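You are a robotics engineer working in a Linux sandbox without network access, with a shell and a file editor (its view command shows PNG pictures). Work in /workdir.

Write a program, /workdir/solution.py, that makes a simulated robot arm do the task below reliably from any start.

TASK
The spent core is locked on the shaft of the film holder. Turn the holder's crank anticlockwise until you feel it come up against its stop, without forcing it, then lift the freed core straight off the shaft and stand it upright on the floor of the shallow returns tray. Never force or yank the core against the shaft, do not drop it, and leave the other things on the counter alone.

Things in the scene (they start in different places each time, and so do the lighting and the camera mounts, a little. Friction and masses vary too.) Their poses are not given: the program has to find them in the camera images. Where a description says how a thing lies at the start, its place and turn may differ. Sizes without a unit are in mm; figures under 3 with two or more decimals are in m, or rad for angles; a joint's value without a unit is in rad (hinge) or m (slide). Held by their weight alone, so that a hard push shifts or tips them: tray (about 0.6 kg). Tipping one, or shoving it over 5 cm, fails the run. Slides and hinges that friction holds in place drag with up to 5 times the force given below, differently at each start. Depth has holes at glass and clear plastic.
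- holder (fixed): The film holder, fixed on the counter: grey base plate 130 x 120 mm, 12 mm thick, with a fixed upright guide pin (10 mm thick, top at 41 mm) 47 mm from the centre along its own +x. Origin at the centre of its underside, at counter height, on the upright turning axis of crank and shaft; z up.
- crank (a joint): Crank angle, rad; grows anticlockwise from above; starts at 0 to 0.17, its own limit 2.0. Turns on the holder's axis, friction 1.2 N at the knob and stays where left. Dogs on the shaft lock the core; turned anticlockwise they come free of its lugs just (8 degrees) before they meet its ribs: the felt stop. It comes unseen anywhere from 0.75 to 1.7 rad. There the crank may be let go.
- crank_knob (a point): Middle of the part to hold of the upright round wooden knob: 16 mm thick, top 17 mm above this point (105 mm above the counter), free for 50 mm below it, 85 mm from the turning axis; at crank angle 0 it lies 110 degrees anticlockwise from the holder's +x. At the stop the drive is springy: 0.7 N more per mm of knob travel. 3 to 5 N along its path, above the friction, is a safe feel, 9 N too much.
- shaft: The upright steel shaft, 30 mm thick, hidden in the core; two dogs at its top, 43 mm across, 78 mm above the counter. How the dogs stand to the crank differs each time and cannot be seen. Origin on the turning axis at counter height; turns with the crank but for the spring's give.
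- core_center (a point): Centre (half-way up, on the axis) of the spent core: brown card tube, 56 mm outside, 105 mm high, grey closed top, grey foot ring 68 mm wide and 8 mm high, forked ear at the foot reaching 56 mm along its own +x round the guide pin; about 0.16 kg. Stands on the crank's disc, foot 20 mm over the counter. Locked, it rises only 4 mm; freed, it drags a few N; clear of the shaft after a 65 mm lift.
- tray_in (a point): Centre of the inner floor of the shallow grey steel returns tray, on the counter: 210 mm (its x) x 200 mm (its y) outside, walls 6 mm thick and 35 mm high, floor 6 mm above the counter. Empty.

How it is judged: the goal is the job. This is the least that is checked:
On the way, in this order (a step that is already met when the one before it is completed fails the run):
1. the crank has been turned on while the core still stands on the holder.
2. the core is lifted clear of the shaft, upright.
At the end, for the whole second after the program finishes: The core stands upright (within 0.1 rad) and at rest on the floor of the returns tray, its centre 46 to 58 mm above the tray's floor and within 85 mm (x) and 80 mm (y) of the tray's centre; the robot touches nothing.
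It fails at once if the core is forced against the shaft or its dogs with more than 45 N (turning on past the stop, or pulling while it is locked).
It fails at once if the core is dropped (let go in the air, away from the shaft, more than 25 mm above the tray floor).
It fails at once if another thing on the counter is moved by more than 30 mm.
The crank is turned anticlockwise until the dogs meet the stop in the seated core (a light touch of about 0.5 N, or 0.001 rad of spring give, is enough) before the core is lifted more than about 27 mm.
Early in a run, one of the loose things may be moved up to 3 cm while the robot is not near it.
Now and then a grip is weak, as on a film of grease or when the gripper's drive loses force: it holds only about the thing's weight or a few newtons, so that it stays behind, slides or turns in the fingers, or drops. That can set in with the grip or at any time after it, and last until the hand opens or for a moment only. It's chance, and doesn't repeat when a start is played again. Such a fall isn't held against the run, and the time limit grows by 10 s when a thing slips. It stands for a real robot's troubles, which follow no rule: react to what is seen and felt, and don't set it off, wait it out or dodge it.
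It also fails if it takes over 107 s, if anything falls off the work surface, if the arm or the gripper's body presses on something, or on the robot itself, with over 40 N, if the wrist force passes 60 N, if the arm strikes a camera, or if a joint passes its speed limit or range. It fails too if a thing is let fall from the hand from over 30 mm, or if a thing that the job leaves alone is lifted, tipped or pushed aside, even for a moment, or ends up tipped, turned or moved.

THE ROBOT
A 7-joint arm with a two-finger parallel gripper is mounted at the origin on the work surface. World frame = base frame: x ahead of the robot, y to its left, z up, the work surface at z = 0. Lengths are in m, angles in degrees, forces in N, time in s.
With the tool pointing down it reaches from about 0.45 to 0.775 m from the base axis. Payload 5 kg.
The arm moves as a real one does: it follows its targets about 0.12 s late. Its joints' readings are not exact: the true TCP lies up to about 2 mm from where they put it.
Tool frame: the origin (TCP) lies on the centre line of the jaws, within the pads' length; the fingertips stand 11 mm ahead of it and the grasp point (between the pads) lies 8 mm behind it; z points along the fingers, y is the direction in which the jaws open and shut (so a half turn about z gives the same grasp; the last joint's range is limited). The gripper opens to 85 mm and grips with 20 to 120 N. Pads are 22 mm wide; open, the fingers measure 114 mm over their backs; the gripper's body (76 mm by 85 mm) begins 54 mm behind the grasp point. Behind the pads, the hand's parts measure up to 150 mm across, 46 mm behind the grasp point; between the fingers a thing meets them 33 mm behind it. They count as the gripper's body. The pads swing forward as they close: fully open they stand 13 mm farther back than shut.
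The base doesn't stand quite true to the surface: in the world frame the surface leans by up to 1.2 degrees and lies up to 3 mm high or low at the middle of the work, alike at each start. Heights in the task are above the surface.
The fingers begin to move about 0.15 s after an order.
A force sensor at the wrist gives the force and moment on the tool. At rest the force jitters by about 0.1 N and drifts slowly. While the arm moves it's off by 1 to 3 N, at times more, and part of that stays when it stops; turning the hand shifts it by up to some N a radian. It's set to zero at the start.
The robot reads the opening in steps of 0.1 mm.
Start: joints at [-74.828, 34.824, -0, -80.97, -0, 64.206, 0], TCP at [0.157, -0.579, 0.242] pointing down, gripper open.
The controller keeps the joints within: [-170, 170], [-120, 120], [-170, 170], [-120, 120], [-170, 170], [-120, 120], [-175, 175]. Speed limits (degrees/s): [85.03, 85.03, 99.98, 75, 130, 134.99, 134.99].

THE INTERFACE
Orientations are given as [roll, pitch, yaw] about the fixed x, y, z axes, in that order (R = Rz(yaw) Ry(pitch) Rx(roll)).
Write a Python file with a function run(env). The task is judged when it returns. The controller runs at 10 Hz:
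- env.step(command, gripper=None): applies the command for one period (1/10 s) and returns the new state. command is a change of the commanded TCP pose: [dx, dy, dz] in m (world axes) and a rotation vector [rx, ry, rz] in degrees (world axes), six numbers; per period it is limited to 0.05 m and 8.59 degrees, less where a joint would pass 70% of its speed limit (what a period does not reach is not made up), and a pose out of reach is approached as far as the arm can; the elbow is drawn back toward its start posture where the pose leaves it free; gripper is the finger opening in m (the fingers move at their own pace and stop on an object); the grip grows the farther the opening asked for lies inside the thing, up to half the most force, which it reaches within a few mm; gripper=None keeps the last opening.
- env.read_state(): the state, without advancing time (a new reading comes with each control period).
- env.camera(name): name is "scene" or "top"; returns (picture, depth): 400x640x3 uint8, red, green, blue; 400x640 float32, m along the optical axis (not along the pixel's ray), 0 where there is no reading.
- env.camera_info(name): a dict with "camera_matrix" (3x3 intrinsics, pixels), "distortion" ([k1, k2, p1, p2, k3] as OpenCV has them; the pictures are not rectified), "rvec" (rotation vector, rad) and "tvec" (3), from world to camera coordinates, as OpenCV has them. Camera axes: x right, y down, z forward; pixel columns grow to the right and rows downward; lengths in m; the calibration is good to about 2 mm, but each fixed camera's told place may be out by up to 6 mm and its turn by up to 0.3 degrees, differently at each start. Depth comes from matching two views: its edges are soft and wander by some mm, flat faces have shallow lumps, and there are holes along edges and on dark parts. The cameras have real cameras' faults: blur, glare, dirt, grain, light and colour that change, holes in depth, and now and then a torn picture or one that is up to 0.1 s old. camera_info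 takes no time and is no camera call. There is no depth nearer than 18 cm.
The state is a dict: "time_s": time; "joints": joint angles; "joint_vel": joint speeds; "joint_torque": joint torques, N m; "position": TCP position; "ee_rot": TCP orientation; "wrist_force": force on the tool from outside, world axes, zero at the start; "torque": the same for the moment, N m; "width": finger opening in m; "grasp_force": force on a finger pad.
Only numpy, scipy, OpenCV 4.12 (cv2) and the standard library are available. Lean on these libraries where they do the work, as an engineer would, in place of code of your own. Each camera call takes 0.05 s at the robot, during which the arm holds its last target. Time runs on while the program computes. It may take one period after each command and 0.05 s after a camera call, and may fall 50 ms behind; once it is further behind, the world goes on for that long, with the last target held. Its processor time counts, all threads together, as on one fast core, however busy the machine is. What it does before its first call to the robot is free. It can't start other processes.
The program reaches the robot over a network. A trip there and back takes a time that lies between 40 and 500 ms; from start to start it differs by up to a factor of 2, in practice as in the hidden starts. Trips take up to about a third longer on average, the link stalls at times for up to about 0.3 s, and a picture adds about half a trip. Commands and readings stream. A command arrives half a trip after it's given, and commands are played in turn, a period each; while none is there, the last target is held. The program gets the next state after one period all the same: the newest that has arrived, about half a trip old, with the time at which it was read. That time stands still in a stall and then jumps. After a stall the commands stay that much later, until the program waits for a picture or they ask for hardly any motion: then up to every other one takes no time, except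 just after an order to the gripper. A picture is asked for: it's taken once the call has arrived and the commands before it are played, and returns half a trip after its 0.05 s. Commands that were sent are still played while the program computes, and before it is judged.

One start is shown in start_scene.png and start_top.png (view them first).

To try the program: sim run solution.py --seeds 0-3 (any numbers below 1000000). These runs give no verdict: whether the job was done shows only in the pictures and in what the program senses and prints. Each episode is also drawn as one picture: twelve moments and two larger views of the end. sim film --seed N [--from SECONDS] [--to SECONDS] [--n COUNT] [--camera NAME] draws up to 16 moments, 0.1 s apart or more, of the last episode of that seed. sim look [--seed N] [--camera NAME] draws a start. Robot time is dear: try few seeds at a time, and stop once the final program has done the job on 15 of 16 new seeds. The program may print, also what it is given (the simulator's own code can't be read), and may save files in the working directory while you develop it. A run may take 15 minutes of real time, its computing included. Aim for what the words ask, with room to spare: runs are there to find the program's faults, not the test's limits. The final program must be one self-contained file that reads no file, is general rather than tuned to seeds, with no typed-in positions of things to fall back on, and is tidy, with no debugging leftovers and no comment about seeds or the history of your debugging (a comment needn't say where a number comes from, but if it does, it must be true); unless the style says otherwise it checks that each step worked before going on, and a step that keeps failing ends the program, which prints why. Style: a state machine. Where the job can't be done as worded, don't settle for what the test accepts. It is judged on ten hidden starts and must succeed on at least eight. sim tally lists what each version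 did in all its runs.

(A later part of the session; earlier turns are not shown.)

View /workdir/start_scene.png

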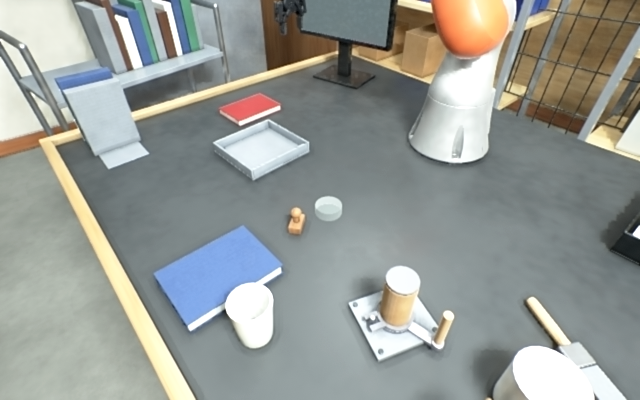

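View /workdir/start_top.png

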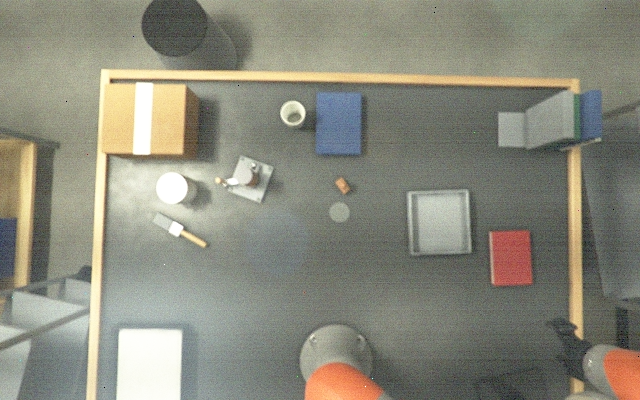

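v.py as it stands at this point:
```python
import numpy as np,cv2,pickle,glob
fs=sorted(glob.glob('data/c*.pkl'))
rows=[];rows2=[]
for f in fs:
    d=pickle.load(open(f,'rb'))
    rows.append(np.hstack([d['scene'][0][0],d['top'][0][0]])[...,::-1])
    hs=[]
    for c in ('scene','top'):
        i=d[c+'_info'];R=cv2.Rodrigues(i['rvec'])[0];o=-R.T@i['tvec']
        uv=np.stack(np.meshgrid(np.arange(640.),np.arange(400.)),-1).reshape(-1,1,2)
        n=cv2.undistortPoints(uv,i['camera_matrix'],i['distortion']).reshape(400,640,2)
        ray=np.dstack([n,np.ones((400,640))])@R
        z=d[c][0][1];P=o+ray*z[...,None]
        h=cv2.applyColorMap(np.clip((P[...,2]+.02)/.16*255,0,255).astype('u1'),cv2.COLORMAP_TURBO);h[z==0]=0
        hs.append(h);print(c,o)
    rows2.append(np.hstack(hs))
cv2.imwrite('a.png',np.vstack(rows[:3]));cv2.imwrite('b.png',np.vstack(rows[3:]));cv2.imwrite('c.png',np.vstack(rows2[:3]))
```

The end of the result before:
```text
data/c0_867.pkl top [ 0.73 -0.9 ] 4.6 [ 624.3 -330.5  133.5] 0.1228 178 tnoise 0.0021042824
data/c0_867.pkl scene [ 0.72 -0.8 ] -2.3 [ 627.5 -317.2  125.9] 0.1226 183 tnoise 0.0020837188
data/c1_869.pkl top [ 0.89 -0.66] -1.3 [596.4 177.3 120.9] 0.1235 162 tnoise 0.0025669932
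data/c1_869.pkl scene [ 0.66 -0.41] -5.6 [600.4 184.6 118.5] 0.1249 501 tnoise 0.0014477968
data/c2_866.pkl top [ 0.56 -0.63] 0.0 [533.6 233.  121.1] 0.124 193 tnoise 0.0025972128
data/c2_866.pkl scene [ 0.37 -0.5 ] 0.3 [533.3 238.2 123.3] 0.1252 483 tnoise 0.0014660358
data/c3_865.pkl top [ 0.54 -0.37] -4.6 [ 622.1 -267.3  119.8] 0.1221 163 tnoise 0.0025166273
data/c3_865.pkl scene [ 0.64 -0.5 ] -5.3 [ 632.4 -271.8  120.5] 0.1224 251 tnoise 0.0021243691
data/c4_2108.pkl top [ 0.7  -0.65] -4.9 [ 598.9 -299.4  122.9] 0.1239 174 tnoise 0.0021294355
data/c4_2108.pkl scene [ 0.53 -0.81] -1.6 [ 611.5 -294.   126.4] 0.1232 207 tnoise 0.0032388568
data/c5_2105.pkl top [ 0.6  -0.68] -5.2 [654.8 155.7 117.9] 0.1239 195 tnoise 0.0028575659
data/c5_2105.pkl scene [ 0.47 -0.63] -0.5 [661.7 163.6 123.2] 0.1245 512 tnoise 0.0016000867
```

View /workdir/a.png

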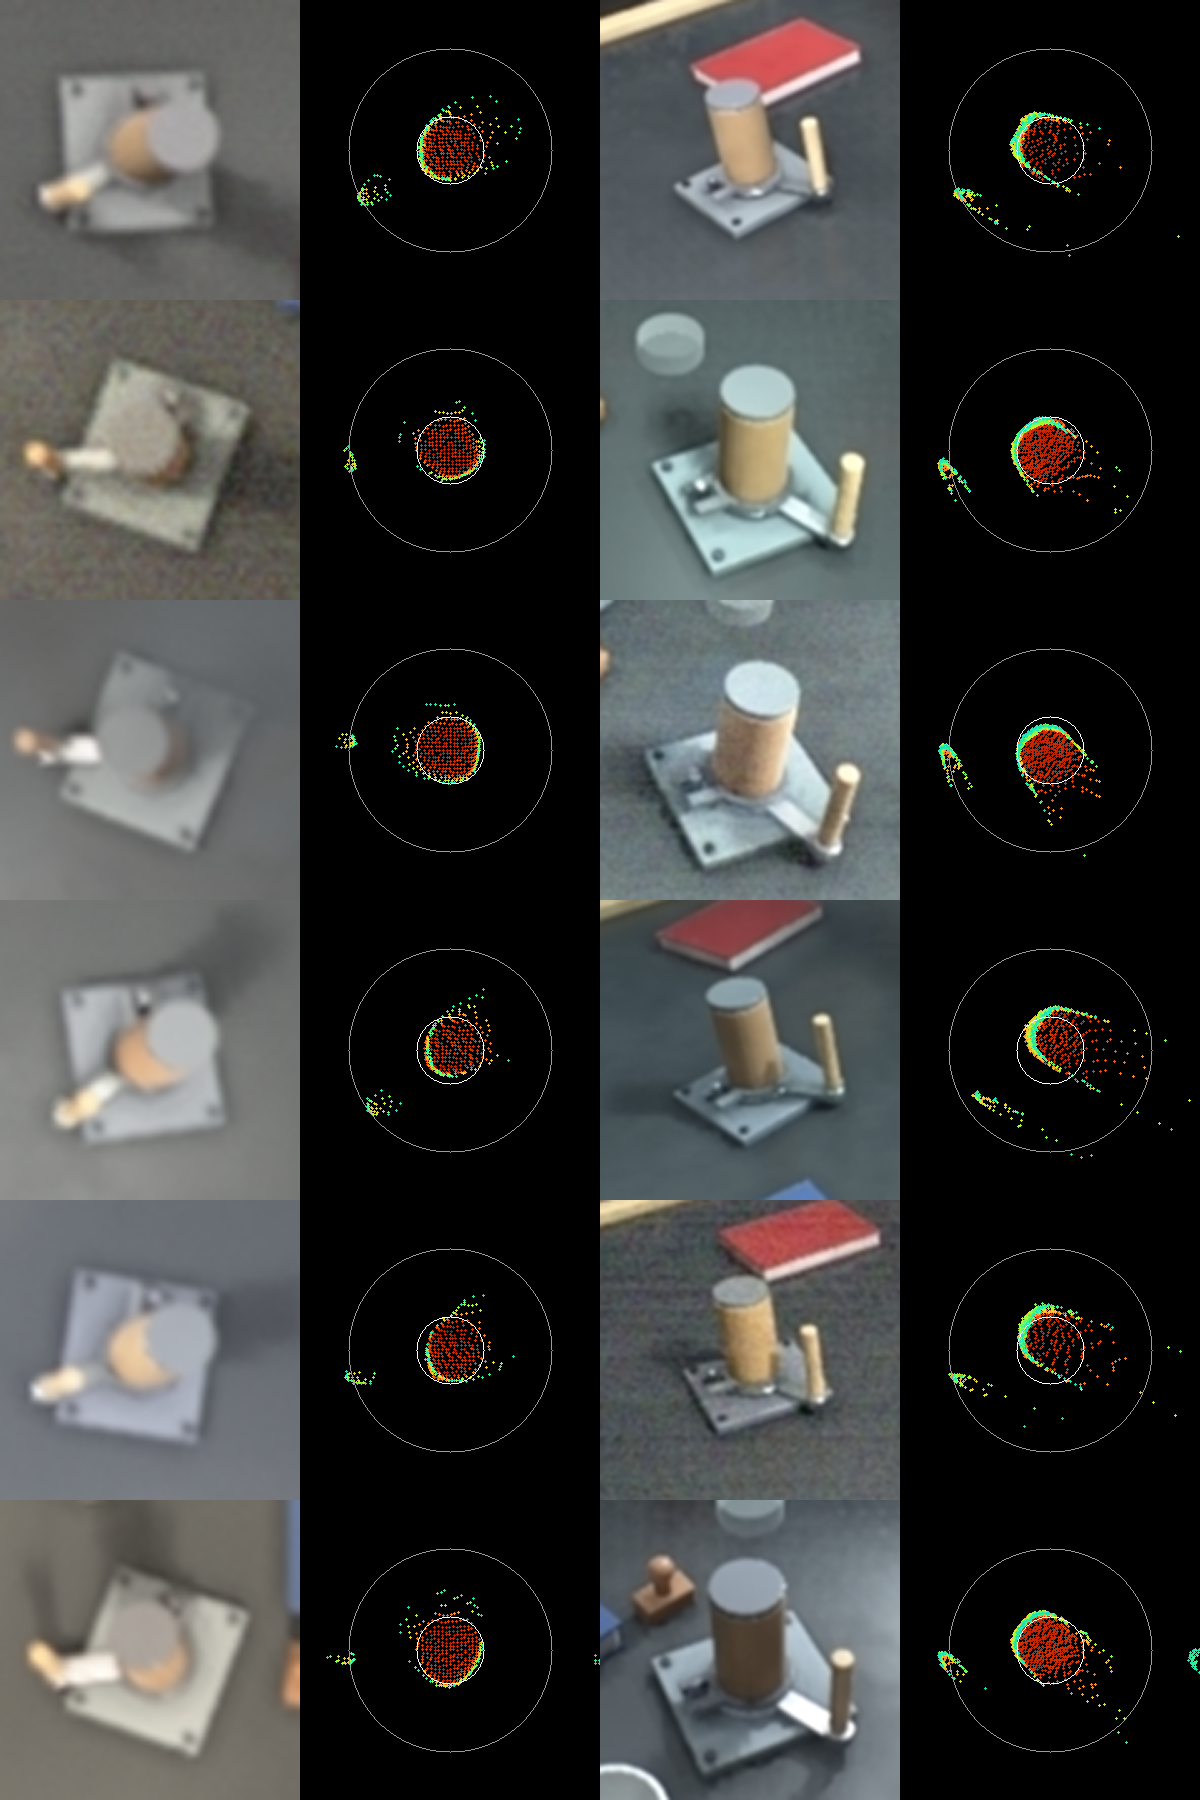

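```bash
cd /workdir; cat > base.py <<'E'
import math

import cv2
import numpy as np
from scipy.optimize import least_squares
from scipy.spatial.transform import Rotation

# Geometry of the things (m, rad); heights are above the counter.
CORE_RADIUS = 0.028
CORE_LENGTH = 0.105
SEAT_HEIGHT = 0.020
CRANK_RADIUS = 0.085
KNOB_WIDTH = 0.016
KNOB_HEIGHT = 0.088
TRAY_SIZE = np.array([0.210, 0.200])
TRAY_FLOOR = 0.006

PERIOD = 0.1
OPEN = 0.085
REACH = (0.455, 0.77)
WORK_MIDDLE = np.array([0.55, 0.0])
UP = np.array([0.0, 0.0, 1.0])


class Abort(Exception):
    """The job cannot go on; the message says why."""


def unit(angle):
    return np.array([math.cos(angle), math.sin(angle), 0.0])


def wrap(angle, period=2 * math.pi):
    return (angle + period / 2) % period - period / 2


def at_height(point, height):
    return np.array([point[0], point[1], height])


# ---------------------------------------------------------------- vision

class CounterFrame:
    """A frame levelled on the plane z = a x + b y + c, with z = 0 on that plane."""

    def __init__(self, plane):
        self.plane = plane
        normal = np.array([-plane[0], -plane[1], 1.0])
        normal /= np.linalg.norm(normal)
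        self.rot = Rotation.from_rotvec(np.cross(UP, normal))
        pivot = at_height(WORK_MIDDLE, plane @ [*WORK_MIDDLE, 1.0])
        self.origin = pivot - self.rot.apply(at_height(WORK_MIDDLE, 0.0))

    def from_world(self, points):
        return (points - self.origin) @ self.rot.as_matrix()


class Camera:
    """Turns a camera's pictures into coloured points in the counter's frame."""

    def __init__(self, env, name):
        self.env, self.name = env, name
        info = env.camera_info(name)
        rot = cv2.Rodrigues(np.asarray(info["rvec"], float))[0]
        self.origin = -rot.T @ np.asarray(info["tvec"], float)
        pixels = np.mgrid[:400, :640][::-1].reshape(2, -1).T.astype(float)
        ideal = cv2.undistortPoints(pixels[:, None].copy(), np.asarray(info["camera_matrix"], float),
                                    np.asarray(info["distortion"], float))[:, 0]
        self.rays = np.c_[ideal, np.ones(len(ideal))] @ rot
        self.frame = None

    def look(self):
        """Points over the reachable part of the counter, and which of them are brownish."""
        picture, depth = self.env.camera(self.name)
        depth = depth.ravel()
        points = self.origin + self.rays * depth[:, None]
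        radius = np.hypot(points[:, 0], points[:, 1])
        keep = (depth > 0) & (radius > 0.25) & (radius < 0.92) & (points[:, 0] > 0.05) & (points[:, 2] > -0.05)
        points = points[keep]
        if self.frame is None:
            self.frame = CounterFrame(self._fit_counter(points[::11]))
        colour = cv2.blur(picture, (3, 3)).reshape(-1, 3)[keep].astype(np.float32)
        brown = (colour[:, 0] > 1.22 * colour[:, 2]) & (colour[:, 1] > 0.55 * colour[:, 0])
        return self.frame.from_world(points), brown

    @staticmethod
    def _fit_counter(points):
        points = points[np.abs(points[:, 2]) < 0.04]
        if len(points) < 500:
            raise Abort("the counter is not in view")
        design = np.c_[points[:, :2], np.ones(len(points))]
        inside = np.ones(len(points), bool)
        for band in (0.015, 0.008, 0.005, 0.004, 0.003, 0.003):
            plane = np.linalg.lstsq(design[inside], points[inside, 2], rcond=None)[0]
            inside = np.abs(design @ plane - points[:, 2]) < band
        return plane


CELL = 0.005
GRID_CORNER = np.array([0.0, -0.95])
GRID_SHAPE = (190, 380)


def occupancy(points):
    grid = np.zeros(GRID_SHAPE, np.float32)
    cells = np.floor((points[:, :2] - GRID_CORNER) / CELL).astype(int)
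    cells = cells[((cells >= 0) & (cells < GRID_SHAPE)).all(axis=1)]
    grid[cells[:, 0], cells[:, 1]] = 1.0
    return grid


def kernel_axes(reach):
    count = math.ceil(reach / CELL)
    return np.mgrid[-count:count + 1, -count:count + 1] * CELL


def coverage(grid, mask):
    """For each cell, the occupied share of the mask centred on it."""
    return cv2.filter2D(grid, -1, (mask / mask.sum()).astype(np.float32), borderType=cv2.BORDER_CONSTANT)


def peak(score):
    cell = np.unravel_index(np.argmax(score), score.shape)
    return float(score[cell]), GRID_CORNER + (np.array(cell) + 0.5) * CELL


def between(points, low, high):
    return points[(points[:, 2] > low) & (points[:, 2] < high)]


def around(points, centre, radius):
    return points[np.hypot(*(points[:, :2] - centre[:2]).T) < radius]


def mean_shift(points, centre, radius):
    """The middle of the cluster of points near the centre, or None."""
    for _ in range(6):
        cluster = around(points, centre, radius)
        if len(cluster) < 4:
            return None
        centre = cluster[:, :2].mean(axis=0)
    return centre


def find_standing_core(views, foot):
    """Where each view puts the axis of the core standing at the given height, or None."""
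    top = foot + CORE_LENGTH
    distance = np.hypot(*kernel_axes(0.07))
    score = 0.0
    for points, _ in views:
        score = score + coverage(occupancy(between(points, top - 0.009, top + 0.009)), distance < 0.025)
        score -= 3 * coverage(occupancy(between(points, top - 0.012, top + 0.04)), (distance > 0.045) & (distance < 0.07))
    quality, guess = peak(score / len(views))
    if quality < 0.35:
        return None
    if sum(len(around(between(points[brown], foot + 0.02, top), guess, 0.045)) for points, brown in views) < 30:
        return None
    centres = []
    for points, _ in views:
        near = around(points, guess, 0.06)
        centre = mean_shift(between(near, top - 0.007, top + 0.009), guess, CORE_RADIUS + 0.005)
        if centre is None:
            return None
        wall = around(between(near, foot + 0.025, top - 0.015), centre, CORE_RADIUS + 0.008)[:, :2]
        if len(wall) > 250:
            centre = least_squares(lambda c: np.hypot(*(wall - c).T) - CORE_RADIUS, centre,
                                   loss="cauchy", f_scale=0.0015, x_scale=0.001).x
        centres.append(centre)
    return centres


def find_knob(views, axes):
    """The bearing of the knob from the axis, or None. Each view is measured from its own axis."""
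    offsets = []
    for (points, brown), axis in zip(views, axes):
        offset = between(points[brown], 0.05, 0.112)[:, :2] - axis
        offsets.append(offset[np.abs(np.hypot(*offset.T) - CRANK_RADIUS) < 0.014])
    bearings = np.concatenate([np.arctan2(o[:, 1], o[:, 0]) for o in offsets])
    if len(bearings) < 12:
        return None
    apart = wrap(bearings[None, :] - bearings[:, None])
    best = np.argmax((np.abs(apart) < 0.1).sum(axis=1))
    members = np.abs(apart[best]) < 0.2
    if members.sum() < 12:
        return None
    return float(bearings[best] + np.median(apart[best, members]))


def find_tray(views):
    """The centre and turn of the tray, matched as a raised rim round a low floor, or None."""
    grow = np.ones((2, 2), np.uint8)
    rim = sum(cv2.dilate(occupancy(between(p, 0.016, 0.042)), grow) for p, _ in views) / len(views)
    floor = np.max([occupancy(between(p, 0.0, 0.012)) for p, _ in views], axis=0)
    x, y = kernel_axes(0.165)
    best = (0.0, None, None)
    for turn in np.radians(np.arange(-45, 45, 5)):
        outside = np.maximum(np.abs(x * math.cos(turn) + y * math.sin(turn)),
                             np.abs(y * math.cos(turn) - x * math.sin(turn))) - TRAY_SIZE.mean() / 2
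        inner = outside < -0.025
        score = coverage(rim, np.abs(outside + 0.003) < 0.004) - 2 * coverage(rim, inner)
        quality, centre = peak(score * coverage(floor, inner))
        if quality > best[0]:
            best = (quality, centre, turn)
    print('tray',best)
    return best[1:] if best[0] > 0.4 else None
E
cat > v3.py <<'E'
from base import *
import pickle,glob,time
class Env:
    def __init__(s,d): s.d=d; s.k=0
    def camera_info(s,n): return s.d[n+'_info']
    def camera(s,n): return s.d[n][s.k]
for f in sorted(glob.glob('data/c*.pkl')):
    e=Env(pickle.load(open(f,'rb')));t=time.process_time()
    cams=[Camera(e,n) for n in('scene','top')];print(f,time.process_time()-t)
    for e.k in range(3):
        t=time.process_time()
        v=[c.look() for c in cams]
        a=find_standing_core(v,.02)
        print(np.round(np.array(a)*1e3,1).ravel(), np.round(np.degrees([find_knob(v,a),find_knob(v[:1],a[:1]) or 0,find_knob(v[1:],a[1:]) or 0]),1),end=' ')
        find_tray(v);print('   t',time.process_time()-t)
E
python3 v3.py
```

```text
data/c0_867.pkl 0.17627708999999991
[ 629.3 -332.1  626.1 -332.2] [119.  119.  119.3] tray (0.9450390338897705, array([0.5125, 0.2025]), np.float64(-0.17453292519943295))
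   t 0.8232622380000001
[ 628.6 -330.7  626.1 -332.2] [118.2 118.  119.3] tray (0.9528515338897705, array([0.5125, 0.2025]), np.float64(-0.17453292519943295))
   t 0.7452849990000001
[ 629.3 -331.4  626.4 -330.9] [119.2 118.7 120.1] tray (0.940859317779541, array([0.5125, 0.2025]), np.float64(-0.17453292519943295))
   t 0.652578675
data/c1_869.pkl 0.14649514200000002
[593.7 178.9 597.8 176.6] [95.9 95.6 98.2] tray (0.8760044574737549, array([ 0.5075, -0.3075]), np.float64(-0.2617993877991494))
   t 0.6500173220000001
[593.8 179.6 598.  175.1] [96.1 96.   0. ] tray (0.875254213809967, array([ 0.5075, -0.3075]), np.float64(-0.2617993877991494))
   t 0.6225377249999999
[592.6 178.6 598.6 177.1] [95.8 95.4 99.5] tray (0.859873354434967, array([ 0.5075, -0.3075]), np.float64(-0.2617993877991494))
   t 0.5973409350000001
data/c2_866.pkl 0.1907020820000005
[525.1 231.6 535.7 232.7] [83.9 83.6 85.9] tray (0.8539156317710876, array([ 0.5625, -0.1025]), np.float64(0.17453292519943295))
   t 0.83236723
[526.3 231.5 537.2 232.8] [84.6 84.2 87.1] tray (0.8256183862686157, array([ 0.5625, -0.1025]), np.float64(0.08726646259971647))
   t 0.60805154
[527.7 230.3 538.4 232.8] [85.2 85.  87.8] tray (0.8665933012962341, array([ 0.5625, -0.1025]), np.float64(0.17453292519943295))
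   t 0.6056812579999997
data/c3_865.pkl 0.16696389999999983
[ 631.5 -280.2  622.9 -268.6] [125.6 125.2 126.6] tray (0.858828067779541, array([0.4975, 0.3125]), np.float64(0.17453292519943295))
   t 0.8665999150000001
[ 630.9 -280.4  623.8 -268.4] [125.9 125.3 128.4] tray (0.8787695169448853, array([0.4975, 0.3125]), np.float64(0.17453292519943295))
   t 0.6694371519999986
[ 630.7 -279.2  621.6 -268.7] [125.8 126.1 125.7] tray (0.8424316048622131, array([0.4975, 0.3125]), np.float64(0.17453292519943295))
   t 0.5999323969999999
data/c4_2108.pkl 0.13198385699999982
[ 609.3 -305.1  599.2 -301.7] [111.3 112.  106.6] tray (0.9453125, array([0.6625, 0.2575]), np.float64(-0.2617993877991494))
   t 0.7924612
[ 608.8 -306.4  600.4 -301.8] [109.9 111.2 106.9] tray (0.9506596922874451, array([0.6625, 0.2575]), np.float64(-0.2617993877991494))
   t 0.613698402999999
[ 608.  -306.4  601.2 -301.2] [109.5 110.3 107.6] tray (0.9657562971115112, array([0.6625, 0.2575]), np.float64(-0.2617993877991494))
   t 0.6217689639999993
data/c5_2105.pkl 0.1193166140000006
[658.5 156.6 655.5 154.4] [95.3 94.9 95.8] tray (0.9067896008491516, array([ 0.5375, -0.3225]), np.float64(-0.17453292519943295))
   t 0.6651706470000001
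[658.3 156.3 654.8 152.5] [95.8 95.5 98.3] tray (0.9081506729125977, array([ 0.5375, -0.3225]), np.float64(-0.17453292519943295))
   t 0.5989812049999994
[658.2 156.5 654.6 153.1] [95.1 95.1 95.4] tray (0.9205260872840881, array([ 0.5375, -0.3225]), np.float64(-0.17453292519943295))
   t 0.6023074909999995
```

```bash
cd /workdir; sed -i "/print('tray',best)/d" base.py; cat > arm.py <<'E'


# ---------------------------------------------------------------- motion

def hand_down(yaw):
    """The hand pointing at the counter, its pads' width along the given bearing."""
    return Rotation.from_euler("xz", [math.pi, yaw])


class Arm:
    """The robot in the counter's frame: keeps the commanded pose and the newest readings."""

    def __init__(self, env, frame):
        self.env, self.frame = env, frame
        self.opening = OPEN
        self._take(env.read_state())
        self.target, self.target_rot = self.tcp, self.rot

    def _take(self, state):
        to_counter = self.frame.rot.inv()
        self.time = state["time_s"]
        self.tcp = self.frame.from_world(np.asarray(state["position"], float))
        self.rot = to_counter * Rotation.from_euler("xyz", state["ee_rot"], degrees=True)
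        self.force = to_counter.apply(np.array(state["wrist_force"], float))
        self.width = state["width"]
        self.grip = state["grasp_force"]

    def step(self, target=None, rot=None, opening=None):
        """One period toward the given pose and opening; tells whether a new reading came."""
        target = self.target if target is None else target
        rot = self.target_rot if rot is None else rot
        shift = self.frame.rot.apply(target - self.target)
        turn = self.frame.rot.apply((rot * self.target_rot.inv()).as_rotvec(degrees=True))
        self.target, self.target_rot = target, rot
        if opening is not None:
            self.opening = opening
        before = self.time
        self._take(self.env.step([*shift, *turn], gripper=opening))
        return self.time > before

    def glide(self, goal, rot=None, speed=0.35, opening=None):
        """Sends a smooth move that curves round the base; does not wait for the arm."""
        start, start_rot = self.target, self.target_rot
        turn = np.zeros(3) if rot is None else (rot * start_rot.inv()).as_rotvec()
        polar = np.array([[math.hypot(p[0], p[1]), math.atan2(p[1], p[0]), p[2]] for p in (start, goal)])
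        change = polar[1] - polar[0]
        length = math.hypot(change[1] * polar[:, 0].mean(), change[2])
        duration = max(length / speed, abs(change[0]) / min(speed, 0.13), abs(change[2]) / 0.18,
                       (np.linalg.norm(turn) + abs(change[1])) / 1.4) * math.pi / 2
        count = max(3, math.ceil(duration / PERIOD), math.ceil(16 * math.sqrt(np.linalg.norm(goal - start))))
        for i in range(1, count + 1):
            share = (1 - math.cos(math.pi * i / count)) / 2
            radius, bearing, height = polar[0] + share * change
            self.step(radius * unit(bearing) + height * UP, Rotation.from_rotvec(share * turn) * start_rot,
                      opening if i == 1 else None)

    def settle(self):
        for _ in range(25):
            before = self.tcp
            if self.step() and np.linalg.norm(self.tcp - self.target) < 0.0007 and np.linalg.norm(self.tcp - before) < 0.0002:
                return True
        return False
E
cat > log.py <<'E'


import pickle, os
class Spy:
    def __init__(s, env): s.env=env; s.log=[]; s.pics=[]
    def read_state(s): return s.env.read_state()
    def camera_info(s,n): return s.env.camera_info(n)
    def camera(s,n):
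        r=s.env.camera(n); s.pics.append((n,len(s.log),r)); return r
    def step(s,c,gripper=None):
        r=s.env.step(c,gripper=gripper); s.log.append((list(c),gripper,r)); return r
_run=run
def run(env):
    s=Spy(env)
    try: _run(s)
    finally:
        name='logs/%d_%d.pkl'%(len(os.listdir('logs')),os.getpid())
        pickle.dump(dict(log=s.log,pics=s.pics,info={n:env.camera_info(n) for n in('scene','top')}),open(name,'wb')); print(name)
E
cat > e1.py <<'E'
def run(env):
    cams=[Camera(env,n) for n in('scene','top')]
    v=[c.look() for c in cams]
    a=find_standing_core(v,.02); b=find_knob(v,a); c=np.mean(a,0); print(a,b)
    arm=Arm(env,CounterFrame(np.mean([k.frame.plane for k in cams],0)))
    arm.glide(at_height(c,.17),hand_down(b-math.pi)); print(arm.settle(),arm.time,arm.tcp-arm.target)
    arm.glide(at_height(c,.097),speed=.1); print(arm.settle(),arm.time,arm.force)
    for i in range(4): arm.step()
    f0=arm.force; R=arm.target_rot.inv(); p0=arm.tcp
    def show(): print('%.2f cmd %.1f w %.1f g %.1f'%(arm.time,arm.opening*1e3,arm.width*1e3,arm.grip),R.apply(arm.force-f0).round(1),(R.apply(arm.tcp-p0)*1e3).round(2),(R.apply(arm.target-p0)*1e3).round(2))
    w=.076
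    while w>.054 and np.linalg.norm(arm.force-f0)<6:
        arm.step(opening=w); w-=.0003; show()
    for i in range(10): arm.step(); show()
    y=arm.target_rot.apply([0,1,0]); s=np.sign((arm.force-f0)@y)
    for k in range(3):
        arm.step(arm.target+s*y*.0004)
        for i in range(7): arm.step()
        show()
    arm.step(opening=OPEN)
    for i in range(10): arm.step(); show()
E
mkdir -p logs; cat base.py arm.py e1.py log.py > t.py; sim run t.py --seeds 2-3
```

```text
seed 2: ran (20.72 s)
  peaks (forces smoothed over 0.04 s; joint_speed as a share of its limit): {'wrist_N': 8.95, 'joint_speed': 0.38}
  printed:
    [array([0.59367717, 0.17888505]), array([0.59861051, 0.17741565])] 1.6703201416225666
    True 5.375 [ 4.26737284e-06 -1.18572283e-05 -1.62745012e-07]
    True 7.075 [ 0.15840687 -0.04776572  0.07245841]
    7.58 cmd 76.0 w 85.4 g 0.0 [ 0.1 -0.   0.1] [ 0.01 -0.   -0.  ] [ 0. -0. -0.]
    7.67 cmd 75.7 w 85.4 g 0.0 [0.1 0.  0. ] [ 0.01 -0.   -0.  ] [ 0. -0. -0.]
    7.77 cmd 75.4 w 85.4 g 0.0 [ 0.1 -0.   0.1] [ 0. -0.  0.] [ 0. -0. -0.]
    7.87 cmd 75.1 w 78.8 g 0.0 [0.  0.1 0.1] [ 0. -0. -0.] [ 0. -0. -0.]
    7.97 cmd 74.8 w 75.7 g 0.0 [ 0.1 -0.  -0. ] [ 0. -0. -0.] [ 0. -0. -0.]
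    8.07 cmd 74.5 w 75.5 g 0.0 [0.  0.  0.1] [-0. -0. -0.] [ 0. -0. -0.]
    8.18 cmd 74.2 w 75.0 g 0.0 [0.2 0.  0.1] [-0.  0.  0.] [ 0. -0. -0.]
    8.28 cmd 73.9 w 74.8 g 0.0 [0.2 0.  0. ] [ 0. -0.  0.] [ 0. -0. -0.]
    8.36 cmd 73.6 w 74.5 g 0.0 [0.1 0.1 0.1] [ 0. -0. -0.] [ 0. -0. -0.]
    8.46 cmd 73.3 w 74.2 g 0.0 [ 0.1 -0.   0. ] [ 0. -0.  0.] [ 0. -0. -0.]
    8.57 cmd 73.0 w 73.9 g 0.0 [ 0.1 -0.1  0.2] [ 0.   -0.01 -0.  ] [ 0. -0. -0.]
    8.66 cmd 72.7 w 73.6 g 0.0 [ 0.1 -0.   0.1] [ 0. -0. -0.] [ 0. -0. -0.]
    8.77 cmd 72.4 w 73.4 g 0.0 [0.2 0.1 0.1] [ 0.01 -0.   -0.  ] [ 0. -0. -0.]
    8.88 cmd 72.1 w 72.9 g 0.0 [ 0.2 -0.1  0.1] [0. 0. 0.] [ 0. -0. -0.]
    8.97 cmd 71.8 w 72.7 g 0.0 [ 0.2 -0.   0. ] [ 0. -0. -0.] [ 0. -0. -0.]
    9.07 cmd 71.5 w 72.4 g 0.0 [ 0.2 -0.   0.1] [ 0. -0.  0.] [ 0. -0. -0.]
    9.18 cmd 71.2 w 72.1 g 0.0 [ 0.1 -0.   0.1] [ 0. -0.  0.] [ 0. -0. -0.]
    9.27 cmd 70.9 w 71.8 g 0.0 [ 0.1  0.  -0.1] [0.01 0.   0.  ] [ 0. -0. -0.]
    9.37 cmd 70.6 w 71.5 g 0.0 [0.1 0.  0.1] [ 0. -0.  0.] [ 0. -0. -0.]
    9.46 cmd 70.3 w 71.3 g 0.0 [ 0.  -0.  -0.2] [ 0. -0.  0.] [ 0. -0. -0.]
    9.57 cmd 70.0 w 70.8 g 0.0 [0.2 0.  0. ] [ 0.01 -0.    0.  ] [ 0. -0. -0.]
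    9.62 cmd 69.7 w 70.7 g 0.0 [ 0.1 -0.   0.1] [-0. -0.  0.] [ 0. -0. -0.]
    9.78 cmd 69.4 w 70.3 g 0.0 [ 0.2 -0.1  0.1] [ 0. -0. -0.] [ 0. -0. -0.]
    9.88 cmd 69.1 w 70.0 g 0.0 [0.2 0.  0.1] [ 0. -0.  0.] [ 0. -0. -0.]
    9.97 cmd 68.8 w 69.7 g 0.0 [ 0.3 -0.1  0. ] [ 0.01 -0.    0.  ] [ 0. -0. -0.]
    10.06 cmd 68.5 w 69.6 g 0.0 [ 0.2 -0.   0. ] [ 0.01 -0.01 -0.  ] [ 0. -0. -0.]
    10.18 cmd 68.2 w 69.2 g 0.0 [ 0.  -0.   0.1] [ 0. -0. -0.] [ 0. -0. -0.]
    10.28 cmd 67.9 w 68.9 g 0.0 [ 0.1 -0.   0.2] [-0.  0.  0.] [ 0. -0. -0.]
    10.37 cmd 67.6 w 68.6 g 0.0 [0.1 0.  0. ] [ 0.   -0.01 -0.  ] [ 0. -0. -0.]
    10.47 cmd 67.3 w 68.3 g 0.0 [0.2 0.  0.2] [ 0.01 -0.   -0.  ] [ 0. -0. -0.]
    10.57 cmd 67.0 w 68.0 g 0.0 [ 0.2 -0.   0.1] [ 0. -0. -0.] [ 0. -0. -0.]
    10.68 cmd 66.7 w 67.6 g 0.0 [ 0.2 -0.1  0.1] [ 0.01 -0.    0.  ] [ 0. -0. -0.]
    10.78 cmd 66.4 w 67.3 g 0.0 [ 0.1 -0.   0. ] [ 0.01 -0.    0.  ] [ 0. -0. -0.]
    10.88 cmd 66.1 w 67.1 g 0.0 [0.2 0.1 0.1] [ 0.01 -0.01  0.  ] [ 0. -0. -0.]
    10.97 cmd 65.8 w 66.8 g 0.0 [0.1 0.1 0. ] [ 0. -0.  0.] [ 0. -0. -0.]
    11.07 cmd 65.5 w 66.5 g 0.0 [ 0.2 -0.1  0. ] [ 0.01 -0.   -0.  ] [ 0. -0. -0.]
    11.17 cmd 65.2 w 66.2 g 0.0 [0.2 0.1 0.1] [ 0. -0.  0.] [ 0. -0. -0.]
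    11.28 cmd 64.9 w 65.8 g 0.0 [ 0.1  0.  -0. ] [ 0. -0. -0.] [ 0. -0. -0.]
    11.38 cmd 64.6 w 65.5 g 0.0 [0.2 0.  0.2] [ 0.01 -0.   -0.  ] [ 0. -0. -0.]
    11.47 cmd 64.3 w 65.2 g 0.0 [0.2 0.  0.1] [ 0. -0.  0.] [ 0. -0. -0.]
    11.57 cmd 64.0 w 65.0 g 0.0 [ 0.3 -0.1  0.1] [-0. -0. -0.] [ 0. -0. -0.]
    11.68 cmd 63.7 w 64.7 g 0.0 [ 0.3  0.1 -0. ] [ 0. -0. -0.] [ 0. -0. -0.]
    11.77 cmd 63.4 w 64.4 g 0.0 [0.1 0.  0.1] [ 0. -0.  0.] [ 0. -0. -0.]
    11.88 cmd 63.1 w 64.1 g 0.0 [ 0.2 -0.1  0. ] [ 0.   -0.01 -0.  ] [ 0. -0. -0.]
    11.97 cmd 62.8 w 63.8 g 0.0 [0.2 0.  0.1] [ 0. -0. -0.] [ 0. -0. -0.]
    12.07 cmd 62.5 w 63.4 g 0.0 [0.3 0.  0.1] [ 0. -0.  0.] [ 0. -0. -0.]
    12.17 cmd 62.2 w 63.1 g 0.0 [ 0.1 -0.   0.1] [0.01 0.   0.  ] [ 0. -0. -0.]
    12.27 cmd 61.9 w 62.9 g 0.0 [ 0.3 -0.1 -0.1] [ 0.01 -0.    0.  ] [ 0. -0. -0.]
    12.37 cmd 61.6 w 62.6 g 0.0 [0.2 0.1 0.1] [ 0. -0.  0.] [ 0. -0. -0.]
    12.47 cmd 61.3 w 62.3 g 0.0 [0.2 0.  0.1] [ 0. -0.  0.] [ 0. -0. -0.]
    12.57 cmd 61.0 w 62.0 g 0.0 [ 0.3 -0.1  0. ] [ 0.01 -0.    0.  ] [ 0. -0. -0.]
    12.67 cmd 60.7 w 61.7 g 0.0 [0.3 0.1 0.2] [ 0. -0.  0.] [ 0. -0. -0.]
    12.77 cmd 60.4 w 61.5 g 0.0 [ 0.2 -0.   0.1] [-0. -0. -0.] [ 0. -0. -0.]
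    12.87 cmd 60.1 w 61.0 g 0.0 [ 0.2  0.  -0.1] [ 0.01 -0.   -0.  ] [ 0. -0. -0.]
    12.97 cmd 59.8 w 60.8 g 0.0 [0.2 0.1 0. ] [ 0. -0.  0.] [ 0. -0. -0.]
    13.07 cmd 59.5 w 60.5 g 0.0 [ 0.4 -0.  -0.1] [ 0. -0. -0.] [ 0. -0. -0.]
    13.18 cmd 59.2 w 60.2 g 0.0 [ 0.3 -0.   0.1] [ 0.01 -0.    0.  ] [ 0. -0. -0.]
    13.28 cmd 58.9 w 59.9 g 0.0 [ 0.2 -0.  -0.1] [ 0. -0. -0.] [ 0. -0. -0.]
    13.38 cmd 58.6 w 59.5 g 0.0 [ 0.2 -0.1  0.1] [ 0. -0.  0.] [ 0. -0. -0.]
    13.47 cmd 58.3 w 59.2 g 0.0 [ 0.3 -0.1  0.1] [ 0. -0. -0.] [ 0. -0. -0.]
    13.57 cmd 58.0 w 58.9 g 0.0 [ 0.3 -0.   0.1] [ 0. -0.  0.] [ 0. -0. -0.]
    13.67 cmd 57.7 w 58.7 g 0.0 [ 0.3 -0.1  0.1] [ 0. -0. -0.] [ 0. -0. -0.]
    13.78 cmd 57.4 w 58.4 g 0.0 [ 0.2 -0.1 -0. ] [ 0. -0. -0.] [ 0. -0. -0.]
    13.85 cmd 57.1 w 58.2 g 0.0 [0.3 0.1 0. ] [ 0.01 -0.    0.  ] [ 0. -0. -0.]
    13.97 cmd 56.8 w 57.8 g 0.0 [ 0.3 -0.   0.2] [ 0. -0. -0.] [ 0. -0. -0.]
    14.07 cmd 56.5 w 57.4 g 0.0 [ 0.3 -0.  -0. ] [0. 0. 0.] [ 0. -0. -0.]
    14.18 cmd 56.2 w 57.1 g 0.0 [0.2 0.  0.1] [ 0. -0. -0.] [ 0. -0. -0.]
    14.28 cmd 55.9 w 56.8 g 0.4 [ 0.3  0.9 -0.7] [ 0.    0.01 -0.  ] [ 0. -0. -0.]
    14.36 cmd 55.6 w 56.7 g 0.5 [ 0.4  1.5 -1.3] [ 0.01  0.04 -0.  ] [ 0. -0. -0.]
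    14.47 cmd 55.3 w 56.3 g 0.9 [ 0.1  0.1 -1. ] [ 0.    0.05 -0.  ] [ 0. -0. -0.]
    14.57 cmd 55.0 w 56.1 g 7.9 [ 0.3  1.1 -3.6] [-0.    0.02 -0.05] [ 0. -0. -0.]
    14.67 cmd 54.7 w 55.9 g 14.3 [ 0.1  1.4 -5.7] [-0.01  0.02 -0.07] [ 0. -0. -0.]
    14.76 cmd 54.4 w 55.9 g 20.4 [ 0.4  1.8 -6.7] [-0.    0.   -0.11] [ 0. -0. -0.]
    14.88 cmd 54.4 w 55.6 g 31.8 [ 0.4  2.  -6.7] [-0.   -0.01 -0.16] [ 0. -0. -0.]
    14.97 cmd 54.4 w 55.4 g 40.7 [ 0.7  2.6 -8. ] [-0.01 -0.02 -0.2 ] [ 0. -0. -0.]
    15.07 cmd 54.4 w 55.3 g 49.8 [ 0.5  2.6 -9. ] [-0.01 -0.02 -0.23] [ 0. -0. -0.]
    15.17 cmd 54.4 w 55.3 g 50.3 [ 0.4  2.6 -8.5] [-0.01 -0.03 -0.24] [ 0. -0. -0.]
    15.28 cmd 54.4 w 55.3 g 50.3 [ 0.5  2.6 -8.5] [-0.01 -0.02 -0.24] [ 0. -0. -0.]
    15.37 cmd 54.4 w 55.3 g 50.3 [ 0.4  2.6 -8.5] [-0.   -0.03 -0.24] [ 0. -0. -0.]
    15.47 cmd 54.4 w 55.3 g 50.3 [ 0.5  2.6 -8.6] [-0.01 -0.03 -0.24] [ 0. -0. -0.]
    15.57 cmd 54.4 w 55.3 g 50.3 [ 0.4  2.6 -8.5] [-0.01 -0.02 -0.24] [ 0. -0. -0.]
    15.66 cmd 54.4 w 55.3 g 50.3 [ 0.5  2.6 -8.5] [-0.01 -0.02 -0.24] [ 0. -0. -0.]
    15.77 cmd 54.4 w 55.3 g 50.3 [ 0.4  2.6 -8.6] [-0.01 -0.02 -0.24] [ 0. -0. -0.]
    16.57 cmd 54.4 w 55.3 g 50.4 [ 0.4 -1.2 -5.9] [-0.01  0.12 -0.26] [ 0.   0.4 -0. ]
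    17.38 cmd 54.4 w 55.3 g 50.4 [ 0.2 -1.9 -5.2] [-0.03  0.43 -0.27] [ 0.   0.8 -0. ]
    18.18 cmd 54.4 w 55.3 g 50.4 [ 0.2 -2.  -5.2] [-0.03  0.84 -0.27] [ 0.   1.2 -0. ]
    18.38 cmd 85.0 w 55.3 g 50.4 [ 0.1 -2.  -5.1] [-0.04  0.83 -0.27] [ 0.   1.2 -0. ]
    18.45 cmd 85.0 w 55.3 g 50.4 [ 0.1 -2.  -5.2] [-0.04  0.84 -0.27] [ 0.   1.2 -0. ]
    18.57 cmd 85.0 w 68.3 g 0.0 [-0.   0.   0.3] [ 0.    1.18 -0.02] [ 0.   1.2 -0. ]
    18.68 cmd 85.0 w 81.6 g 0.0 [0.2 0.  0.2] [ 0.   1.2 -0. ] [ 0.   1.2 -0. ]
    18.77 cmd 85.0 w 85.0 g 0.0 [ 0.1 -0.1  0.1] [0.  1.2 0. ] [ 0.   1.2 -0. ]
    18.88 cmd 85.0 w 85.0 g 0.0 [0.1 0.1 0.2] [ 0.   1.2 -0. ] [ 0.   1.2 -0. ]
    18.97 cmd 85.0 w 85.0 g 0.0 [-0.  -0.   0.2] [0.  1.2 0. ] [ 0.   1.2 -0. ]
    18.97 cmd 85.0 w 85.0 g 0.0 [-0.  -0.   0.2] [0.  1.2 0. ] [ 0.   1.2 -0. ]
    19.15 cmd 85.0 w 85.0 g 0.0 [0.1 0.1 0.1] [0.  1.2 0. ] [ 0.   1.2 -0. ]
    19.27 cmd 85.0 w 85.0 g 0.0 [0.1 0.1 0.1] [0.  1.2 0. ] [ 0.   1.2 -0. ]
    logs/1_6938.pkl
seed 3: ran (18.82 s, 0.06 s of it while the program computed)
  peaks (forces smoothed over 0.04 s; joint_speed as a share of its limit): {'wrist_N': 10.06, 'joint_speed': 0.34}
  printed:
    [array([ 0.62938934, -0.33141733]), array([ 0.62677399, -0.33207215])] 2.067696780170471
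    True 3.4417 [-8.79085315e-06 -1.09522012e-05 -5.44932138e-06]
    True 5.0333 [-0.16441095  0.08219127 -0.36626274]
    5.54 cmd 76.0 w 85.4 g 0.0 [0.1 0.  0.1] [ 0.  0. -0.] [0.   0.01 0.  ]
    5.64 cmd 75.7 w 85.4 g 0.0 [0.1 0.  0.1] [0.   0.01 0.  ] [0.   0.01 0.  ]
    5.75 cmd 75.4 w 84.0 g 0.0 [ 0.1 -0.1  0.2] [0.   0.01 0.  ] [0.   0.01 0.  ]
    5.85 cmd 75.1 w 75.9 g 0.0 [-0.  -0.1  0.2] [-0.    0.01  0.01] [0.   0.01 0.  ]
    5.95 cmd 74.8 w 75.5 g 0.0 [ 0.1 -0.   0.1] [-0.  0.  0.] [0.   0.01 0.  ]
    6.05 cmd 74.5 w 75.2 g 0.0 [0.1 0.  0.1] [ 0.  0. -0.] [0.   0.01 0.  ]
    6.15 cmd 74.2 w 74.9 g 0.0 [-0.   0.   0.1] [0. 0. 0.] [0.   0.01 0.  ]
    6.24 cmd 73.9 w 74.6 g 0.0 [0.1 0.1 0. ] [0. 0. 0.] [0.   0.01 0.  ]
    6.34 cmd 73.6 w 74.3 g 0.0 [0.1 0.  0.1] [0.   0.01 0.  ] [0.   0.01 0.  ]
    6.45 cmd 73.3 w 74.1 g 0.0 [0.  0.1 0.1] [0.   0.01 0.  ] [0.   0.01 0.  ]
    6.55 cmd 73.0 w 73.6 g 0.0 [0.1 0.  0.2] [0.01 0.01 0.  ] [0.   0.01 0.  ]
    6.65 cmd 72.7 w 73.4 g 0.0 [ 0. -0.  0.] [ 0.  0. -0.] [0.   0.01 0.  ]
    6.75 cmd 72.4 w 73.1 g 0.0 [-0.  -0.1  0.1] [ 0.  0. -0.] [0.   0.01 0.  ]
    6.84 cmd 72.1 w 72.8 g 0.0 [ 0.1 -0.   0.1] [0. 0. 0.] [0.   0.01 0.  ]
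    6.94 cmd 71.8 w 72.5 g 0.0 [0.  0.1 0.1] [0. 0. 0.] [0.   0.01 0.  ]
    7.04 cmd 71.5 w 72.2 g 0.0 [0.1 0.1 0.1] [ 0.    0.01 -0.  ] [0.   0.01 0.  ]
    7.14 cmd 71.2 w 72.0 g 0.0 [-0.1  0.   0.2] [ 0.  0. -0.] [0.   0.01 0.  ]
    7.25 cmd 70.9 w 71.5 g 0.0 [ 0.1 -0.1  0.1] [0. 0. 0.] [0.   0.01 0.  ]
    7.32 cmd 70.6 w 71.5 g 0.0 [-0.   0.   0.2] [0.   0.01 0.  ] [0.   0.01 0.  ]
    7.45 cmd 70.3 w 71.0 g 0.0 [ 0. -0.  0.] [0. 0. 0.] [0.   0.01 0.  ]
    7.54 cmd 70.0 w 70.7 g 0.0 [ 0.1 -0.   0. ] [ 0.01  0.01 -0.  ] [0.   0.01 0.  ]
    7.65 cmd 69.7 w 70.4 g 0.0 [0.1 0.  0.1] [ 0.  0. -0.] [0.   0.01 0.  ]
    7.75 cmd 69.4 w 70.1 g 0.0 [ 0.1 -0.   0.1] [ 0.    0.01 -0.  ] [0.   0.01 0.  ]
    7.84 cmd 69.1 w 69.9 g 0.0 [0.  0.  0.1] [ 0.  0. -0.] [0.   0.01 0.  ]
    7.95 cmd 68.8 w 69.4 g 0.0 [0.  0.1 0.1] [0.   0.01 0.  ] [0.   0.01 0.  ]
    8.04 cmd 68.5 w 69.3 g 0.0 [ 0.  -0.   0.1] [0.01 0.   0.  ] [0.   0.01 0.  ]
    8.14 cmd 68.2 w 69.0 g 0.0 [ 0. -0.  0.] [0.   0.01 0.  ] [0.   0.01 0.  ]
    8.24 cmd 67.9 w 68.6 g 0.0 [0.1 0.  0.2] [0.   0.01 0.  ] [0.   0.01 0.  ]
    8.35 cmd 67.6 w 68.3 g 0.0 [ 0.1 -0.   0.2] [0. 0. 0.] [0.   0.01 0.  ]
    8.45 cmd 67.3 w 68.0 g 0.0 [0.  0.  0.1] [ 0.  0. -0.] [0.   0.01 0.  ]
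    8.54 cmd 67.0 w 67.8 g 0.0 [0.1 0.1 0.1] [ 0. -0. -0.] [0.   0.01 0.  ]
    8.64 cmd 66.7 w 67.5 g 0.0 [0.  0.1 0.1] [0.   0.01 0.  ] [0.   0.01 0.  ]
    8.75 cmd 66.4 w 67.1 g 0.0 [ 0.1 -0.   0.1] [0. 0. 0.] [0.   0.01 0.  ]
    8.83 cmd 66.1 w 67.1 g 0.0 [ 0.1  0.1 -0. ] [-0.    0.01  0.  ] [0.   0.01 0.  ]
    8.95 cmd 65.8 w 66.5 g 0.0 [0.  0.1 0.1] [ 0.    0.01 -0.  ] [0.   0.01 0.  ]
    9.05 cmd 65.5 w 66.2 g 0.0 [-0.1  0.   0.2] [-0.  0.  0.] [0.   0.01 0.  ]
    9.15 cmd 65.2 w 65.9 g 0.0 [0.1 0.1 0.1] [ 0.  0. -0.] [0.   0.01 0.  ]
    9.25 cmd 64.9 w 65.7 g 0.0 [-0.   0.1  0.1] [0.   0.01 0.  ] [0.   0.01 0.  ]
    9.33 cmd 64.6 w 65.5 g 0.0 [0.1 0.  0. ] [ 0.  0. -0.] [0.   0.01 0.  ]
    9.44 cmd 64.3 w 65.1 g 0.0 [0.1 0.  0.1] [ 0.    0.01 -0.  ] [0.   0.01 0.  ]
    9.53 cmd 64.0 w 65.0 g 0.0 [-0.   0.1 -0. ] [0. 0. 0.] [0.   0.01 0.  ]
    9.64 cmd 63.7 w 64.4 g 0.0 [-0.1  0.   0.1] [0.   0.01 0.  ] [0.   0.01 0.  ]
    9.74 cmd 63.4 w 64.1 g 0.0 [0.1 0.  0.2] [ 0.    0.01 -0.  ] [0.   0.01 0.  ]
    9.85 cmd 63.1 w 63.8 g 0.0 [ 0.  -0.   0.1] [0.   0.01 0.  ] [0.   0.01 0.  ]
    9.94 cmd 62.8 w 63.6 g 0.0 [ 0.1 -0.  -0. ] [0.   0.01 0.  ] [0.   0.01 0.  ]
    10.05 cmd 62.5 w 63.1 g 0.0 [0.  0.1 0.2] [ 0.01  0.   -0.  ] [0.   0.01 0.  ]
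    10.14 cmd 62.2 w 63.0 g 0.0 [0.  0.1 0. ] [0.   0.01 0.  ] [0.   0.01 0.  ]
    10.24 cmd 61.9 w 62.7 g 0.0 [ 0.2 -0.1  0.1] [ 0.  0. -0.] [0.   0.01 0.  ]
    10.34 cmd 61.6 w 62.3 g 0.0 [0.1 0.1 0.2] [0. 0. 0.] [0.   0.01 0.  ]
    10.45 cmd 61.3 w 62.0 g 0.0 [ 0.1 -0.   0.1] [0.   0.01 0.  ] [0.   0.01 0.  ]
    10.54 cmd 61.0 w 61.7 g 0.0 [ 0.  -0.  -0.1] [0.   0.01 0.  ] [0.   0.01 0.  ]
    10.65 cmd 60.7 w 61.5 g 0.0 [-0.   0.1  0.2] [0. 0. 0.] [0.   0.01 0.  ]
    10.73 cmd 60.4 w 61.3 g 0.0 [ 0.1 -0.   0.1] [ 0.01  0.01 -0.  ] [0.   0.01 0.  ]
    10.83 cmd 60.1 w 61.0 g 0.0 [-0.  0.  0.] [0.   0.01 0.  ] [0.   0.01 0.  ]
    10.93 cmd 59.8 w 60.8 g 0.0 [ 0.  -0.   0.1] [0.   0.01 0.  ] [0.   0.01 0.  ]
    11.04 cmd 59.5 w 60.2 g 0.0 [0.  0.  0.1] [ 0. -0. -0.] [0.   0.01 0.  ]
    11.08 cmd 59.2 w 60.1 g 0.0 [ 0.  -0.1  0.2] [ 0.  0. -0.] [0.   0.01 0.  ]
    11.23 cmd 58.9 w 59.8 g 0.0 [0.1 0.1 0.1] [ 0.01  0.   -0.  ] [0.   0.01 0.  ]
    11.34 cmd 58.6 w 59.5 g 0.0 [0.  0.  0.1] [ 0.01  0.   -0.  ] [0.   0.01 0.  ]
    11.45 cmd 58.3 w 59.2 g 0.0 [-0.1 -0.   0.1] [ 0.  0. -0.] [0.   0.01 0.  ]
    11.53 cmd 58.0 w 58.9 g 0.0 [-0.1  0.1  0.1] [0. 0. 0.] [0.   0.01 0.  ]
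    11.64 cmd 57.7 w 58.7 g 0.2 [-0.  -0.4 -0.2] [ 0.01 -0.03 -0.02] [0.   0.01 0.  ]
    11.73 cmd 57.4 w 58.4 g 0.3 [-0.  -0.7 -0.5] [ 0.01 -0.05 -0.03] [0.   0.01 0.  ]
    11.82 cmd 57.1 w 58.0 g 0.3 [-0.1 -0.6 -0.5] [ 0.01 -0.05 -0.03] [0.   0.01 0.  ]
    11.93 cmd 56.8 w 57.7 g 0.3 [-0.  -0.6 -0.4] [ 0.01 -0.06 -0.04] [0.   0.01 0.  ]
    12.05 cmd 56.5 w 57.4 g 0.3 [-0.  -0.5 -0.3] [ 0.02 -0.05 -0.04] [0.   0.01 0.  ]
    12.14 cmd 56.2 w 57.1 g 0.3 [-0.  -0.5 -0.3] [ 0.01 -0.06 -0.04] [0.   0.01 0.  ]
    12.25 cmd 55.9 w 56.8 g 0.4 [-0.  -0.9 -0.6] [ 0.02 -0.1  -0.06] [0.   0.01 0.  ]
    12.34 cmd 55.6 w 56.6 g 0.7 [-0.1 -1.4 -0.9] [ 0.02 -0.16 -0.09] [0.   0.01 0.  ]
    12.45 cmd 55.3 w 56.3 g 2.8 [-0.2 -1.5 -1.8] [ 0.03 -0.2  -0.12] [0.   0.01 0.  ]
    12.55 cmd 55.0 w 56.0 g 8.2 [-0.5 -1.3 -2.8] [ 0.04 -0.22 -0.17] [0.   0.01 0.  ]
    12.65 cmd 54.7 w 55.9 g 14.9 [-0.7 -1.2 -3.7] [ 0.06 -0.22 -0.22] [0.   0.01 0.  ]
    12.74 cmd 54.4 w 55.7 g 22.1 [-1.  -0.9 -4.7] [ 0.07 -0.23 -0.26] [0.   0.01 0.  ]
    12.84 cmd 54.1 w 55.6 g 30.0 [-1.3 -0.8 -5.7] [ 0.08 -0.23 -0.3 ] [0.   0.01 0.  ]
    12.95 cmd 54.1 w 55.4 g 38.1 [-1.4 -0.7 -6.6] [ 0.09 -0.24 -0.33] [0.   0.01 0.  ]
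    13.05 cmd 54.1 w 55.3 g 46.5 [-1.6 -0.5 -7.6] [ 0.09 -0.24 -0.37] [0.   0.01 0.  ]
    13.13 cmd 54.1 w 55.2 g 55.0 [-1.8 -0.3 -8.5] [ 0.1  -0.25 -0.41] [0.   0.01 0.  ]
    13.23 cmd 54.1 w 55.2 g 55.0 [-1.8 -0.2 -8.5] [ 0.1  -0.24 -0.41] [0.   0.01 0.  ]
    13.35 cmd 54.1 w 55.2 g 55.0 [-1.7 -0.3 -8.7] [ 0.11 -0.24 -0.41] [0.   0.01 0.  ]
    13.44 cmd 54.1 w 55.2 g 55.0 [-1.8 -0.3 -8.5] [ 0.1  -0.24 -0.41] [0.   0.01 0.  ]
    13.54 cmd 54.1 w 55.2 g 55.0 [-1.8 -0.2 -8.5] [ 0.1  -0.25 -0.41] [0.   0.01 0.  ]
    13.65 cmd 54.1 w 55.2 g 55.0 [-1.8 -0.4 -8.5] [ 0.1  -0.24 -0.41] [0.   0.01 0.  ]
    13.75 cmd 54.1 w 55.2 g 55.0 [-1.8 -0.2 -8.6] [ 0.1  -0.25 -0.41] [0.   0.01 0.  ]
    13.83 cmd 54.1 w 55.2 g 55.0 [-1.8 -0.3 -8.6] [ 0.1  -0.24 -0.41] [0.   0.01 0.  ]
    14.63 cmd 54.1 w 55.2 g 55.0 [-1.5  2.  -9.5] [ 0.17 -0.43 -0.41] [ 0.   -0.39  0.  ]
    15.45 cmd 54.1 w 55.2 g 55.0 [-0.6  2.6 -9.1] [ 0.24 -0.78 -0.42] [ 0.   -0.79  0.  ]
    16.24 cmd 54.1 w 55.2 g 55.0 [ 0.   2.3 -8.9] [ 0.27 -1.17 -0.42] [ 0.   -1.19  0.  ]
    16.43 cmd 85.0 w 55.2 g 55.0 [-0.1  2.5 -9.1] [ 0.27 -1.17 -0.42] [ 0.   -1.19  0.  ]
    16.54 cmd 85.0 w 55.2 g 55.0 [ 0.1  2.5 -9. ] [ 0.27 -1.17 -0.42] [ 0.   -1.19  0.  ]
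    16.64 cmd 85.0 w 64.5 g 0.0 [-0.1  0.2  0. ] [ 0.05 -1.19 -0.07] [ 0.   -1.19  0.  ]
    16.74 cmd 85.0 w 78.3 g 0.0 [0.2 0.1 0.2] [ 0.  -1.2 -0. ] [ 0.   -1.19  0.  ]
    16.84 cmd 85.0 w 85.0 g 0.0 [0.1 0.1 0.2] [ 0.  -1.2 -0. ] [ 0.   -1.19  0.  ]
    16.94 cmd 85.0 w 85.0 g 0.0 [-0.1  0.2  0.2] [ 0.  -1.2 -0. ] [ 0.   -1.19  0.  ]
    17.04 cmd 85.0 w 85.0 g 0.0 [0.1 0.2 0.1] [ 0.01 -1.19 -0.  ] [ 0.   -1.19  0.  ]
    17.15 cmd 85.0 w 85.0 g 0.0 [0.2 0.2 0.1] [ 0.  -1.2  0. ] [ 0.   -1.19  0.  ]
    17.24 cmd 85.0 w 85.0 g 0.0 [0.2 0.2 0.2] [ 0.01 -1.2  -0.  ] [ 0.   -1.19  0.  ]
    17.32 cmd 85.0 w 85.0 g 0.0 [0.3 0.1 0.2] [ 0.01 -1.19 -0.  ] [ 0.   -1.19  0.  ]
    logs/0_6939.pkl
seed 2 drawn, picture: /workdir/pics/film_8_2.png
seed 3 drawn, picture: /workdir/pics/film_8_3.png
2 run
```

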